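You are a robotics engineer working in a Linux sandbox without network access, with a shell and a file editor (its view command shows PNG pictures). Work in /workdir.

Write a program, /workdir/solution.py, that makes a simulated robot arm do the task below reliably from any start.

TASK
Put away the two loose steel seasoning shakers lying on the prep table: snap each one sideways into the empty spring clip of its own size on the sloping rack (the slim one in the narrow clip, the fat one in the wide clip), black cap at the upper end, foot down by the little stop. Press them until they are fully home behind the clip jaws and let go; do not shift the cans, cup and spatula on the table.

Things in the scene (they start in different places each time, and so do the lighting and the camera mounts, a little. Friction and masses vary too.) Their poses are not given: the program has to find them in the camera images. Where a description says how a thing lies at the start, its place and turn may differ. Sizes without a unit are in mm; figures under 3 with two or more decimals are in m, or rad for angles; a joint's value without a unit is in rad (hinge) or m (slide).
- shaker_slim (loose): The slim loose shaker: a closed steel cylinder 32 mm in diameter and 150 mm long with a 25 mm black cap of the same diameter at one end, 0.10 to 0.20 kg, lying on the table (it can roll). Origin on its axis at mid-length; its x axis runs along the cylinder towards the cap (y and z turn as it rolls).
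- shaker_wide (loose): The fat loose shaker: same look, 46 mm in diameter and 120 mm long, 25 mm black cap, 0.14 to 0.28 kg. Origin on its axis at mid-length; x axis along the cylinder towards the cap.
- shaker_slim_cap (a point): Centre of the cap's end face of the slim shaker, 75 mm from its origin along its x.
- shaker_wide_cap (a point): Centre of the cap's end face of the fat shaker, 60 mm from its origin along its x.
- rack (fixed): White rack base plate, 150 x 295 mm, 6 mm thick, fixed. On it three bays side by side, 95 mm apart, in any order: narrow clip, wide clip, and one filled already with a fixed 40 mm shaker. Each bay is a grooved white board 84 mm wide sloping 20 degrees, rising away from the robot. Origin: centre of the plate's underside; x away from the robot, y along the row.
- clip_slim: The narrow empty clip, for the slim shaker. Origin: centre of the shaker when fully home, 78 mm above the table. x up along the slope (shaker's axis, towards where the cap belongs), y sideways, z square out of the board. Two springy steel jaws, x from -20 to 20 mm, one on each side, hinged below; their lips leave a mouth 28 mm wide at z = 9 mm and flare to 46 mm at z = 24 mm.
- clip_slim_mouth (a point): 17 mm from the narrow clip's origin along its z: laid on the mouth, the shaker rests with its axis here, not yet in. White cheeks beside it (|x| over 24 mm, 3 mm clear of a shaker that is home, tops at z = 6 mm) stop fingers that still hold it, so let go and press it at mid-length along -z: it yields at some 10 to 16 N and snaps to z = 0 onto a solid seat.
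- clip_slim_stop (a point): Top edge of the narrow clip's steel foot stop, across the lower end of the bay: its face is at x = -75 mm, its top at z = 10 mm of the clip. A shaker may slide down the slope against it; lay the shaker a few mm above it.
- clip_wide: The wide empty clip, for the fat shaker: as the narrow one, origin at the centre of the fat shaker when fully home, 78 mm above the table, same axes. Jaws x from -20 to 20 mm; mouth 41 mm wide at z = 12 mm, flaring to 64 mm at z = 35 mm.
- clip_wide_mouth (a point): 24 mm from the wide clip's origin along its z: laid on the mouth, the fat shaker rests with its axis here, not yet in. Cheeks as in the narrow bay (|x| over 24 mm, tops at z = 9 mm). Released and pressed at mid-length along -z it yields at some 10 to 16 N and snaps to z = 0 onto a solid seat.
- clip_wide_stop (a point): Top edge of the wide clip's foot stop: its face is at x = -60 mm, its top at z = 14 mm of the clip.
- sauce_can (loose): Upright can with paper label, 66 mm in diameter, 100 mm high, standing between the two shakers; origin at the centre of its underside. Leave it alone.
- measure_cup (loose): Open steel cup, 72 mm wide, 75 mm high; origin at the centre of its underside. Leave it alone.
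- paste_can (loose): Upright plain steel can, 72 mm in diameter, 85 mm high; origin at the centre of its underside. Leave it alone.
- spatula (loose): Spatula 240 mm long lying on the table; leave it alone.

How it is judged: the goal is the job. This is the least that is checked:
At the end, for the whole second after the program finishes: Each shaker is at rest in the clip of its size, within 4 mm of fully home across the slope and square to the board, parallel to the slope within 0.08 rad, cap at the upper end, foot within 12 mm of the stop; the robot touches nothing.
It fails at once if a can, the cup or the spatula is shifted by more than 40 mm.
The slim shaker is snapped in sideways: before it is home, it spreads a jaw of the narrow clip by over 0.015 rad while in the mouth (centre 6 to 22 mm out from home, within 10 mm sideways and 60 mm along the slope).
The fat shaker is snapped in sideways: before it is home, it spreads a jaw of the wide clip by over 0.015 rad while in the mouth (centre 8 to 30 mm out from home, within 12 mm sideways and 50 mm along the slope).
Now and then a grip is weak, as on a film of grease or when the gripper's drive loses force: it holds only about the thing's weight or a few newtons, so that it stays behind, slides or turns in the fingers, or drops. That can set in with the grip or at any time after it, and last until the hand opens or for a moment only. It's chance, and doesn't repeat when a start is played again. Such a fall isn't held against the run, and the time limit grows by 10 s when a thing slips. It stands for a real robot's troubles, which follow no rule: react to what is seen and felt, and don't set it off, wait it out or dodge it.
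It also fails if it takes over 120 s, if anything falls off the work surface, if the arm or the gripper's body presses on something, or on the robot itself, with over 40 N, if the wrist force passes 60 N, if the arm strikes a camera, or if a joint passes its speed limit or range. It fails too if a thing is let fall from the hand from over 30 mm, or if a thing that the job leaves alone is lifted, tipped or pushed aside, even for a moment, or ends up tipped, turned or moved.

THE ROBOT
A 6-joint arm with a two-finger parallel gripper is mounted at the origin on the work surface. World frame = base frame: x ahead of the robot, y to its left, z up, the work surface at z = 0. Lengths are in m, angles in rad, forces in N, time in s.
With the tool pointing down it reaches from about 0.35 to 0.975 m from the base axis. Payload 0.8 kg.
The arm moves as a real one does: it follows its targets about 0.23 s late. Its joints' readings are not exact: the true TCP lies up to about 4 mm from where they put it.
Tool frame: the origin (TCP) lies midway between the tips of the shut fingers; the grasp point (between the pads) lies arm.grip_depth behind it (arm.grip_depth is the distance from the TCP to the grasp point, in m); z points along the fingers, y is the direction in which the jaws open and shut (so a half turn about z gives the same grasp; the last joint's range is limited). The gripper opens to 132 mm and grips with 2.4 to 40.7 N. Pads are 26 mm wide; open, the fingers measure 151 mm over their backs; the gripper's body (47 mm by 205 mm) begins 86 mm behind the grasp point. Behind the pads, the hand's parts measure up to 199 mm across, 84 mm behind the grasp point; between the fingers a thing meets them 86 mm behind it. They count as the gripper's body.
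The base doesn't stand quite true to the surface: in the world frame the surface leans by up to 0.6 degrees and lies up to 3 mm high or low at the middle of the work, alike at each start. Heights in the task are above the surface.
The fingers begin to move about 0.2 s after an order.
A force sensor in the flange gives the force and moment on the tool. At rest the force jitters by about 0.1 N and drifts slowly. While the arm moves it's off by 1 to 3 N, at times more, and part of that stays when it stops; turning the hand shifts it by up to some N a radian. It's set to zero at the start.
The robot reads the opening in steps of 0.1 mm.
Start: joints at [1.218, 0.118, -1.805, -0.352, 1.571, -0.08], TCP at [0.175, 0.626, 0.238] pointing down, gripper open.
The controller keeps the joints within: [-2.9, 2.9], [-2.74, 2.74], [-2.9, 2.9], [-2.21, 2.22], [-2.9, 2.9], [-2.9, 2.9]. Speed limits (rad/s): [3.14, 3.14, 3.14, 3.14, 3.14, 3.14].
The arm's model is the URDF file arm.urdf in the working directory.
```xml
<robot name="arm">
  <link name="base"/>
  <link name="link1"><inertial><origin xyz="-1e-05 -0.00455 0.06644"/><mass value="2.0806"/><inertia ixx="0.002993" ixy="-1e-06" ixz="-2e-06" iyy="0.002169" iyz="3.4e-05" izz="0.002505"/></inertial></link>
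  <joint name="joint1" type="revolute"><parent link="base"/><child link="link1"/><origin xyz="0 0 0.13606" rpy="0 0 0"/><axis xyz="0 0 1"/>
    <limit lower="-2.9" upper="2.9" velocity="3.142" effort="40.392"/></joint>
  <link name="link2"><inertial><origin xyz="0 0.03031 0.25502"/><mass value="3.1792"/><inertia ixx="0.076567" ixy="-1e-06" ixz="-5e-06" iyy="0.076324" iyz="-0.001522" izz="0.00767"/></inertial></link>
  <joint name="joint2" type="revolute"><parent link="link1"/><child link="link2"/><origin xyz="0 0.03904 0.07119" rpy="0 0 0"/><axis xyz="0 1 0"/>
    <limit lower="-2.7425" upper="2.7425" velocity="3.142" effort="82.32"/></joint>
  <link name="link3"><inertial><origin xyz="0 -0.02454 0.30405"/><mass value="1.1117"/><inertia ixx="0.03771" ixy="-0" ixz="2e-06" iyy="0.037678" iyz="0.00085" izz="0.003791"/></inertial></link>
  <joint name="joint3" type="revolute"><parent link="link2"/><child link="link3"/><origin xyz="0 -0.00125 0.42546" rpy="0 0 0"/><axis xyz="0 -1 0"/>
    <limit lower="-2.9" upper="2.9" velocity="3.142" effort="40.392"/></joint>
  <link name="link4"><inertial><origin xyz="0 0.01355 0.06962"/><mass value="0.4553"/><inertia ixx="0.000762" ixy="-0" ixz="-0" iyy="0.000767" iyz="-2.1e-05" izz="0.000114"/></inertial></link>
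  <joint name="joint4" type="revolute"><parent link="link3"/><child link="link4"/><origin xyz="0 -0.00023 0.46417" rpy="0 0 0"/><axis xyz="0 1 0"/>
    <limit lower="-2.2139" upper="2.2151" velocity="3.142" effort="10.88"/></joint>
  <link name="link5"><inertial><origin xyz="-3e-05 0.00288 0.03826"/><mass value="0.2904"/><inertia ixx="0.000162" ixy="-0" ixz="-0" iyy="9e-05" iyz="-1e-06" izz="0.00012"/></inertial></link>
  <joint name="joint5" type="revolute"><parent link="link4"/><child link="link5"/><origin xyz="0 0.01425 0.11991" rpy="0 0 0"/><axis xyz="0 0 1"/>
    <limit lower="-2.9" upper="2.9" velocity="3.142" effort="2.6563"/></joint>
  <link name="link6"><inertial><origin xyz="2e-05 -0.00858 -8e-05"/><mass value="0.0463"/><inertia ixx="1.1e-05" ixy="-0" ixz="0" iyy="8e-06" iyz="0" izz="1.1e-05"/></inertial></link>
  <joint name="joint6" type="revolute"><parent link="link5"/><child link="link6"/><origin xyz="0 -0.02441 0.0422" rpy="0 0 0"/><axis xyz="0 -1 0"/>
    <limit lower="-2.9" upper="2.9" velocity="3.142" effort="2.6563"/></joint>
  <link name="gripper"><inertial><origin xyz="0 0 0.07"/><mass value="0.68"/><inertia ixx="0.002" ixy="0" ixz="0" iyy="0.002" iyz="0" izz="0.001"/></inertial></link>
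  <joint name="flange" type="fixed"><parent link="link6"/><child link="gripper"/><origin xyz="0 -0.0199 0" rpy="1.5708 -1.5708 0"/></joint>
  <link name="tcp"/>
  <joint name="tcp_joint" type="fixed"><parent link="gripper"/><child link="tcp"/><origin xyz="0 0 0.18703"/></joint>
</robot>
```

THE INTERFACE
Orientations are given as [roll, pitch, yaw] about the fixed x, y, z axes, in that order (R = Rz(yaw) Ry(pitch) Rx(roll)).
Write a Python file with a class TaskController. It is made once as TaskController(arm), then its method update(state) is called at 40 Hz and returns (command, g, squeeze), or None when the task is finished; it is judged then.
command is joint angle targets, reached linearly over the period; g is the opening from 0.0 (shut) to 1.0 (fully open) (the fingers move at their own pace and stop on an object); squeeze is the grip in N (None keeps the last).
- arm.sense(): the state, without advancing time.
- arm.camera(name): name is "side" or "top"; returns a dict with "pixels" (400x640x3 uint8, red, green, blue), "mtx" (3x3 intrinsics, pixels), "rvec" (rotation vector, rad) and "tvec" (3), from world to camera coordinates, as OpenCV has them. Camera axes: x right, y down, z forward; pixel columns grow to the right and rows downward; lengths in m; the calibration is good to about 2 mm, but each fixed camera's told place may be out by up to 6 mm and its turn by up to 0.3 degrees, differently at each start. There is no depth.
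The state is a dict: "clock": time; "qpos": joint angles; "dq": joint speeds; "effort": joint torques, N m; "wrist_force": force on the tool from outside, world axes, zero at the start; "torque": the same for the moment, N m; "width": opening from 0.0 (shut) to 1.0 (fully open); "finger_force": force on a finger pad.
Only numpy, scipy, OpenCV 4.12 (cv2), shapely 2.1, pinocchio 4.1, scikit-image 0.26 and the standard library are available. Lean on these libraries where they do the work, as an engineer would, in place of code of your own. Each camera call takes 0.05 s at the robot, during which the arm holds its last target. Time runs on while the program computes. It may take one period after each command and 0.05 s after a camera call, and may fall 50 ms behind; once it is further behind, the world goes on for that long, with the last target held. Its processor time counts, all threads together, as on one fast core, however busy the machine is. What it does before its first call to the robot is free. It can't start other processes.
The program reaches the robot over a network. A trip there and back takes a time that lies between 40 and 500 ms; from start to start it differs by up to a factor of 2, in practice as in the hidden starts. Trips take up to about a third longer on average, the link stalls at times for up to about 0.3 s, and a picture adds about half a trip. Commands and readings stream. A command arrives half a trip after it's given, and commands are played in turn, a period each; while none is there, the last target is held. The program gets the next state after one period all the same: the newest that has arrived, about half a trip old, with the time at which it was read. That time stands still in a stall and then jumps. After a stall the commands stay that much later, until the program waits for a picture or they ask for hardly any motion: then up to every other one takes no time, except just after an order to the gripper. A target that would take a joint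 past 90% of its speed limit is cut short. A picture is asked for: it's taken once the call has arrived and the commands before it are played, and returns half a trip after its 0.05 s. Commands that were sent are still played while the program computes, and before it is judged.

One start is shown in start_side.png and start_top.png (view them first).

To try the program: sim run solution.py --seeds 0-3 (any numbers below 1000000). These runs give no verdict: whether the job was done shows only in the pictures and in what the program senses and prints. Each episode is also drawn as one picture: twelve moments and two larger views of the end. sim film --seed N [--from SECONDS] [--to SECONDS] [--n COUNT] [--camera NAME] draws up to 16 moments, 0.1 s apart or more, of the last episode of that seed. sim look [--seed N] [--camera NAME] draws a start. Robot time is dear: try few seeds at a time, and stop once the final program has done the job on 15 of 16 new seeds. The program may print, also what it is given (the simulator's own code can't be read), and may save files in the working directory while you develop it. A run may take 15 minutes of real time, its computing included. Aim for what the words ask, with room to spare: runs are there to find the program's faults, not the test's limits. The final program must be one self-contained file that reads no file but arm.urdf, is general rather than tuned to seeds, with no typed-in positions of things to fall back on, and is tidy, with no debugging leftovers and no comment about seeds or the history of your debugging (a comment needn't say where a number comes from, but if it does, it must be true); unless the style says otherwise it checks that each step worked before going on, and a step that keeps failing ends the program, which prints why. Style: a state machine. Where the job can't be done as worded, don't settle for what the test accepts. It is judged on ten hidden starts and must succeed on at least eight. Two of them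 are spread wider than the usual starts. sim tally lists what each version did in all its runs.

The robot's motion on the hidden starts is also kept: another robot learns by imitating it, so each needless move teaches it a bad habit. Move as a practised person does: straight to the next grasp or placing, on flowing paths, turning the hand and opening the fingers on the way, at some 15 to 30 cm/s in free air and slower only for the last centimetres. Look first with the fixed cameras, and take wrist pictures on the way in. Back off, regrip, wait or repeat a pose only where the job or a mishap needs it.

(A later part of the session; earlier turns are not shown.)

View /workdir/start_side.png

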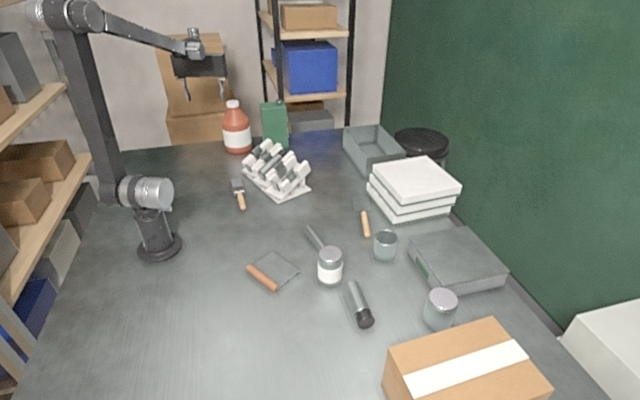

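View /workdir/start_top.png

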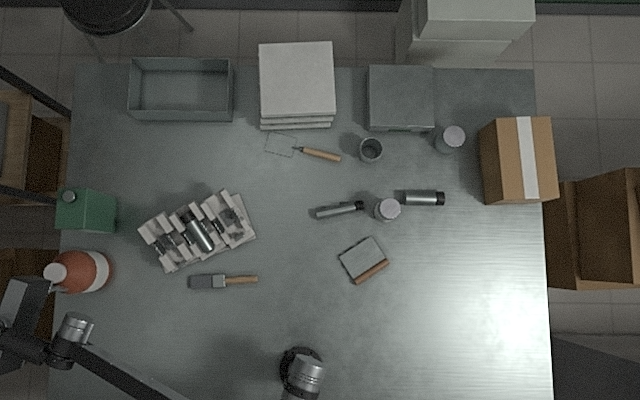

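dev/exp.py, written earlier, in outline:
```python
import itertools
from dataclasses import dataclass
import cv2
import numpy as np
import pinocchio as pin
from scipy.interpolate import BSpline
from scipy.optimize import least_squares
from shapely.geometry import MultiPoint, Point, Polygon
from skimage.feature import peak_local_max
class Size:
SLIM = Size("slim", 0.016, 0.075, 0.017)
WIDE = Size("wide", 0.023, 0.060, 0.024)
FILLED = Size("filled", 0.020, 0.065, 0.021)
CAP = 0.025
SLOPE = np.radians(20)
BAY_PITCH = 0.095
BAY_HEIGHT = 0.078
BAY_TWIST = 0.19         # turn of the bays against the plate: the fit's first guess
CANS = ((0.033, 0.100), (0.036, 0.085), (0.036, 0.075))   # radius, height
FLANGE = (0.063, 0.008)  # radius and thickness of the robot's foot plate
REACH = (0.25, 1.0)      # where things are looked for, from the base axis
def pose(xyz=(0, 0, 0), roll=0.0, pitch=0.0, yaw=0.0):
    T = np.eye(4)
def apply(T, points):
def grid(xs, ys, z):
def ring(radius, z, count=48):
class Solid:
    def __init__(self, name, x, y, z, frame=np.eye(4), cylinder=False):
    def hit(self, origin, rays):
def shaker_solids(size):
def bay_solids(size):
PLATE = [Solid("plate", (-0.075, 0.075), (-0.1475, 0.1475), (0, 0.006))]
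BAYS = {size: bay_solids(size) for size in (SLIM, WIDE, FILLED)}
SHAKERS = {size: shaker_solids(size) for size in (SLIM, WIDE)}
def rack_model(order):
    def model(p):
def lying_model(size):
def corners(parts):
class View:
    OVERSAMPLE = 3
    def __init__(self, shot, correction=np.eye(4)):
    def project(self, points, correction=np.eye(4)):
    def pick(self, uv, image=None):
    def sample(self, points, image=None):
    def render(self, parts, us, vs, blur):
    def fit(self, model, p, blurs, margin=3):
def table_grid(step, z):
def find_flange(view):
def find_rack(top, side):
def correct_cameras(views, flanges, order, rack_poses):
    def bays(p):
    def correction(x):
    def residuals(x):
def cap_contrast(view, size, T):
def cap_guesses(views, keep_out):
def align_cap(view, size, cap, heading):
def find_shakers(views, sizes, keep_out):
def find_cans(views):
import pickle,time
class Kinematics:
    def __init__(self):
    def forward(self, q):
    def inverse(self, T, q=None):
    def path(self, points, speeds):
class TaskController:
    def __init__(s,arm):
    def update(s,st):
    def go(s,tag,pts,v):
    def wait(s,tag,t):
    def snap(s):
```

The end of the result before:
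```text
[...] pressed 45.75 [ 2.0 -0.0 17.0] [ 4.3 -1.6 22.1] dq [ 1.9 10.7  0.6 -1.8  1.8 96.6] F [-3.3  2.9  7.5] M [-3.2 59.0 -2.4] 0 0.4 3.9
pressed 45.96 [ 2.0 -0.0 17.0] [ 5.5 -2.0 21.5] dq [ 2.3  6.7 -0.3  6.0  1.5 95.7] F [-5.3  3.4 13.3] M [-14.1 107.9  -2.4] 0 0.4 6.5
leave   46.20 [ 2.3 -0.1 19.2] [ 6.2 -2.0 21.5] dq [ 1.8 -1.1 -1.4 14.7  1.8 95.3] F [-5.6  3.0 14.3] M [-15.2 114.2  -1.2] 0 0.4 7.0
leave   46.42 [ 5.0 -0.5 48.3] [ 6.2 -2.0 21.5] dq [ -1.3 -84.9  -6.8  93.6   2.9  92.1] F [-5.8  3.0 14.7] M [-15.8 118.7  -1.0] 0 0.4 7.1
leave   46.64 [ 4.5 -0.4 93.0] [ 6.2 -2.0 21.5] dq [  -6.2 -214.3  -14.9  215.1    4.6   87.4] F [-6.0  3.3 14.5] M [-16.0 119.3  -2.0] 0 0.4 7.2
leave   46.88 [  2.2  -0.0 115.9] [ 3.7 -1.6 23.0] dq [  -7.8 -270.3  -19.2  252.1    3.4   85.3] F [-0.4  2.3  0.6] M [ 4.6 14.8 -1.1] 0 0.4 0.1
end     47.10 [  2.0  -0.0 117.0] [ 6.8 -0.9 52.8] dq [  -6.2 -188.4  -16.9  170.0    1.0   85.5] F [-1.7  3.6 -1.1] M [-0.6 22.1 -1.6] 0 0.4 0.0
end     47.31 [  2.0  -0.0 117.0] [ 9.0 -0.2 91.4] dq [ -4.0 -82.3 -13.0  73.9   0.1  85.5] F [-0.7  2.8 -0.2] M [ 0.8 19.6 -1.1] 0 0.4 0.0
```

```bash
cd /workdir; cat > dev/pv.py <<'E'
import pickle,glob,sys,numpy as np
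sys.path.insert(0,'dev')
from exp import *
log,pics,info=pickle.load(open(sorted(glob.glob('data/l*.pkl'))[int(sys.argv[1])],'rb'))
c=np.mean([T[:3,3] for T in info['clips'].values()],0)+(0,0,.03);rows=[]
for j in (0,1):
    r=[]
    for tag,st,d in pics[1:]:
        v=View(d[j],info['C'][j]);u=v.project(c);k=3 if j==0 else 4
        r.append(cv2.warpAffine((255*(v.rgb[...,::-1]/255.)**.7).astype('u1'),np.array([[k,0,200-k*u[0]],[0,k,220-k*u[1]]]),(400,400),flags=cv2.INTER_CUBIC))
    rows.append(np.hstack(r))
cv2.imwrite('pics/a.png',np.vstack(rows))
E
python dev/pv.py -1
```

View /workdir/pics/a.png

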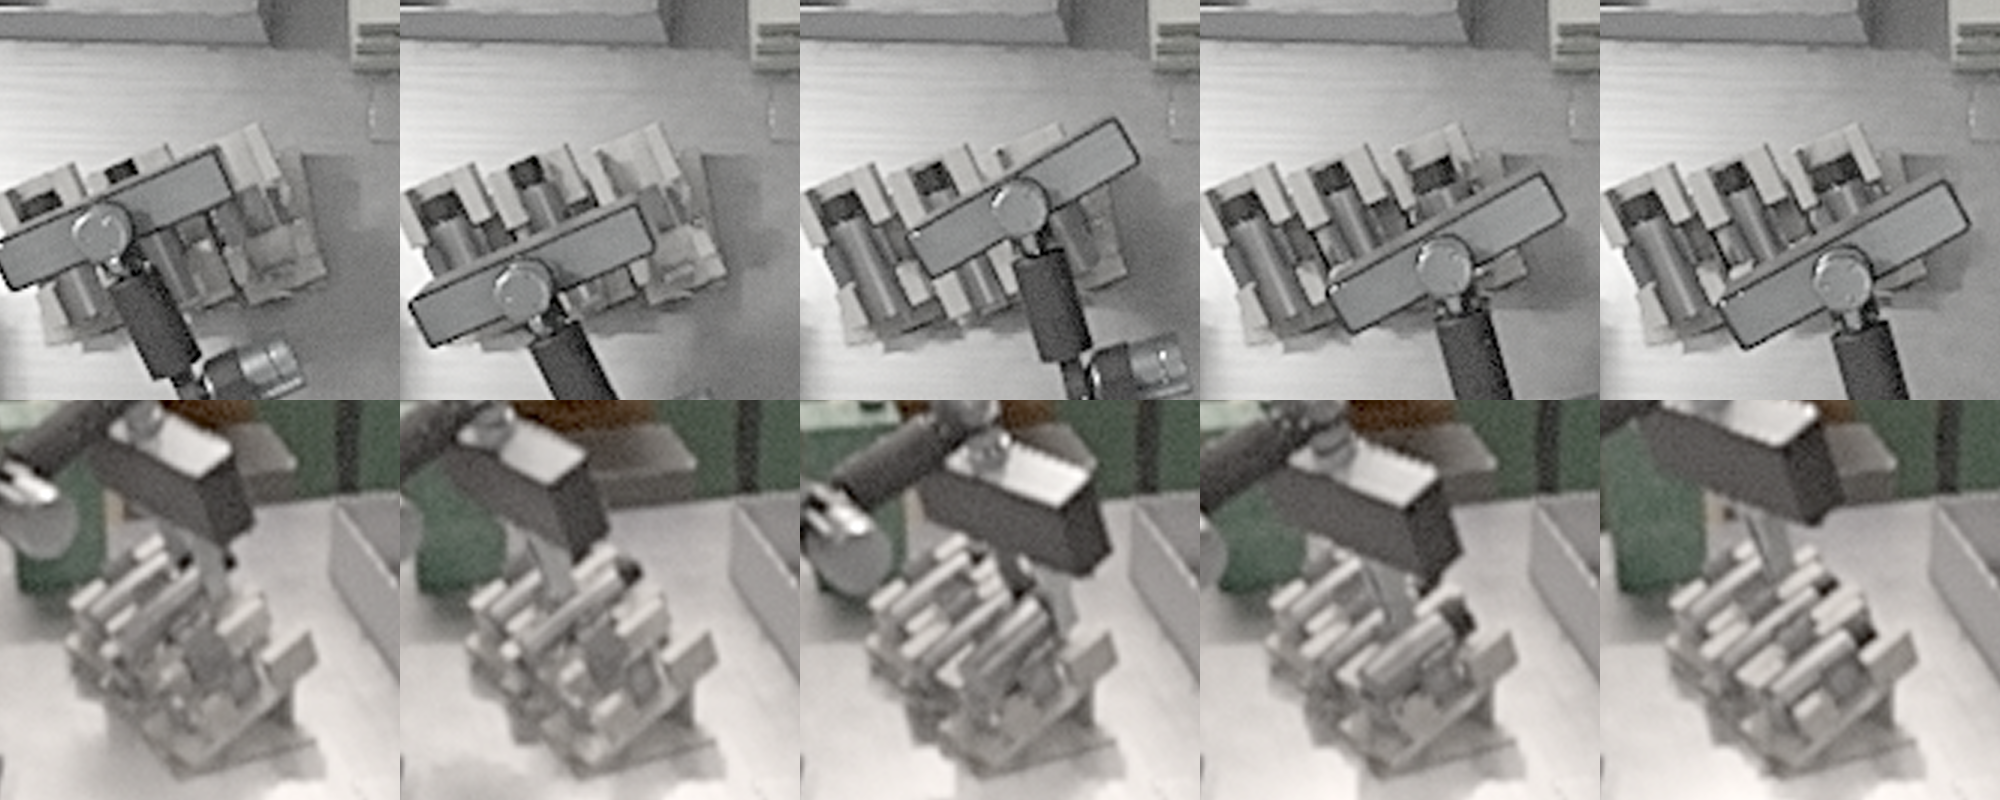

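```bash
cd /workdir; cat > dev/ms.py <<'E'
import pickle,glob,sys,numpy as np
sys.path.insert(0,'dev')
from exp import *
np.set_printoptions(precision=2,suppress=True,linewidth=220)
log,pics,info=pickle.load(open(sorted(glob.glob('data/l*.pkl'))[int(sys.argv[1])],'rb'))
def prof(v,size,T):
    eye=np.linalg.inv(v.T@T)[:3,3];a0=np.arctan2(eye[2],eye[1]);a0=(a0+np.pi/2)/2
    x,a=np.meshgrid(np.arange(-60,40)*.001+size.half,a0+np.linspace(-.5,.5,7))
    g=np.median(v.sample(apply(T,np.dstack([x,size.radius*np.cos(a),size.radius*np.sin(a)]))),0)
    d=np.convolve(g,[1,1,1,0,-1,-1,-1],'same')/3
    i=10+np.argmin(d[10:55]);j=45+np.argmax(d[45:90]);return i-35,j-60,round(d[i],2),round(d[j],2)
for tag,st,d in pics[1:]:
    V=[View(d[j],info['C'][j]) for j in (0,1)]
    for z in (SLIM,WIDE):
        print(tag,z.name,[[prof(v,z,info['clips'][z.name]@pose((0,0,h))) for v in V] for h in (0,z.mouth)])
E
python dev/ms.py -1 | sed 's/np.[a-z0-9]*//g'
```

```text
hover slim [[((16), (6), (-0.57), (0.94)), ((-18), (-11), (-0.05), (0.11))], [((17), (7), (-0.59), (0.94)), ((19), (6), (-0.26), (0.51))]]
hover wide [[((-14), (19), (-0.1), (0.17)), ((7), (3), (0.0), (0.13))], [((-12), (21), (-0.11), (0.27)), ((19), (5), (-0.05), (0.03))]]
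shut slim [[((7), (7), (-0.61), (0.83)), ((15), (7), (-0.31), (0.55))], [((8), (8), (-0.58), (0.85)), ((9), (2), (-0.39), (0.22))]]
shut wide [[((-15), (1), (-0.02), (0.09)), ((-16), (3), (0.0), (0.13))], [((-13), (3), (-0.03), (0.1)), ((19), (6), (-0.06), (0.03))]]
hover slim [[((0), (0), (-0.6), (0.63)), ((-7), (-6), (-0.55), (0.3))], [((1), (1), (-0.61), (0.64)), ((-9), (-13), (-0.35), (0.38))]]
hover wide [[((18), (0), (-0.29), (0.42)), ((-2), (-14), (-0.1), (0.25))], [((19), (1), (-0.24), (0.43)), ((4), (-12), (-0.27), (0.24))]]
shut slim [[((0), (1), (-0.64), (0.62)), ((-1), (6), (-0.33), (0.16))], [((1), (1), (-0.64), (0.63)), ((5), (8), (-0.25), (0.03))]]
shut wide [[((-2), (-1), (-0.52), (0.63)), ((9), (3), (-0.31), (0.63))], [((1), (1), (-0.52), (0.62)), ((0), (-3), (-0.42), (0.41))]]
end slim [[((-1), (0), (-0.62), (0.62)), ((-1), (-4), (-0.42), (0.29))], [((1), (1), (-0.62), (0.62)), ((15), (-3), (-0.08), (0.04))]]
end wide [[((0), (1), (-0.54), (0.59)), ((1), (-4), (-0.41), (0.29))], [((2), (2), (-0.6), (0.59)), ((19), (4), (-0.07), (0.04))]]
```

```bash
cd /workdir/dev; cat > touch_tail.py <<'E'
class TaskController(TaskController):
    def run(s):
        d=s.snap();v=View(d[0]);P=table_grid(.005,0)
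        im=cv2.GaussianBlur(v.sample(P),(0,0),1);e=np.hypot(*np.gradient(im));e=cv2.dilate(e,cv2.getStructuringElement(cv2.MORPH_ELLIPSE,(25,25)))
        res=[]
        for w in ((.2,.42),(.62,.05),(.42,-.05),(.5,-.47),(.2,-.45)):
            dist=np.linalg.norm(P[...,:2]-w,axis=2);c=np.where(dist<.1,np.maximum(e,.025)+.05*dist,9);i=np.unravel_index(c.argmin(),c.shape)
            if e[i]>.04: continue
            x,y,_=P[i];az=np.arctan2(y,x);f=lambda z:s.k.inverse(pose((x,y,z),np.pi,0,az))
            if abs(f(.2)[5])>1.6: az+=np.pi
            s.g=0
            yield from s.go('mv',[s.k.inverse(pose((0,0,.24-s.k.forward(s.q)[2,3]))@s.k.forward(s.q),s.q),f(.24),f(.06),f(.01)],[.3,.3,.2,.05])
            yield from s.wait('w',1);f0=s.st['wrist_force'][2];s.tag='t'
            for q in s.k.path([s.q,f(-.014)],[.008,.008]):
                if s.st['wrist_force'][2]-f0>2: break
                s.q=q;yield
            print('touch',(s.k.forward(s.st['qpos'])[:3,3]).round(4).tolist())
        yield from s.go('up',[f(.05)],[.1])
E
cat exp.py touch_tail.py > touch.py; cd ..; sim run dev/touch.py --seeds 0-2
```

```text
seed 0: ran (31.71 s)
  peaks (forces smoothed over 0.04 s; joint_speed as a share of its limit): {'wrist_N': 37.37, 'joint_speed': 0.28}
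  printed:
    touch [0.2, 0.3903, 0.0027]
    touch [0.6003, 0.0499, 0.0007]
    touch [0.3953, -0.075, 0.001]
    touch [0.5, -0.4702, 0.0005]
    touch [0.1999, -0.4503, 0.0014]
seed 1: ran (32.01 s)
  peaks (forces smoothed over 0.04 s; joint_speed as a share of its limit): {'wrist_N': 36.19, 'joint_speed': 0.29}
  printed:
    touch [0.2, 0.4203, 0.0028]
    touch [0.5957, 0.0199, 0.0007]
    touch [0.3604, -0.0501, 0.0011]
    touch [0.4753, -0.47, 0.0005]
    touch [0.2, -0.4502, 0.0014]
seed 2: ran (31.53 s)
  peaks (forces smoothed over 0.04 s; joint_speed as a share of its limit): {'wrist_N': 35.27, 'joint_speed': 0.27}
  printed:
    touch [0.2249, 0.3754, 0.0026]
    touch [0.5907, 0.0449, 0.0007]
    touch [0.4154, -0.045, 0.001]
    touch [0.4857, -0.481, 0.0005]
    touch [0.2001, -0.4503, 0.0014]
seed 0 drawn, picture: /workdir/pics/film_16_0.png
seed 1 drawn, picture: /workdir/pics/film_16_1.png
seed 2 drawn, picture: /workdir/pics/film_16_2.png
3 run
```

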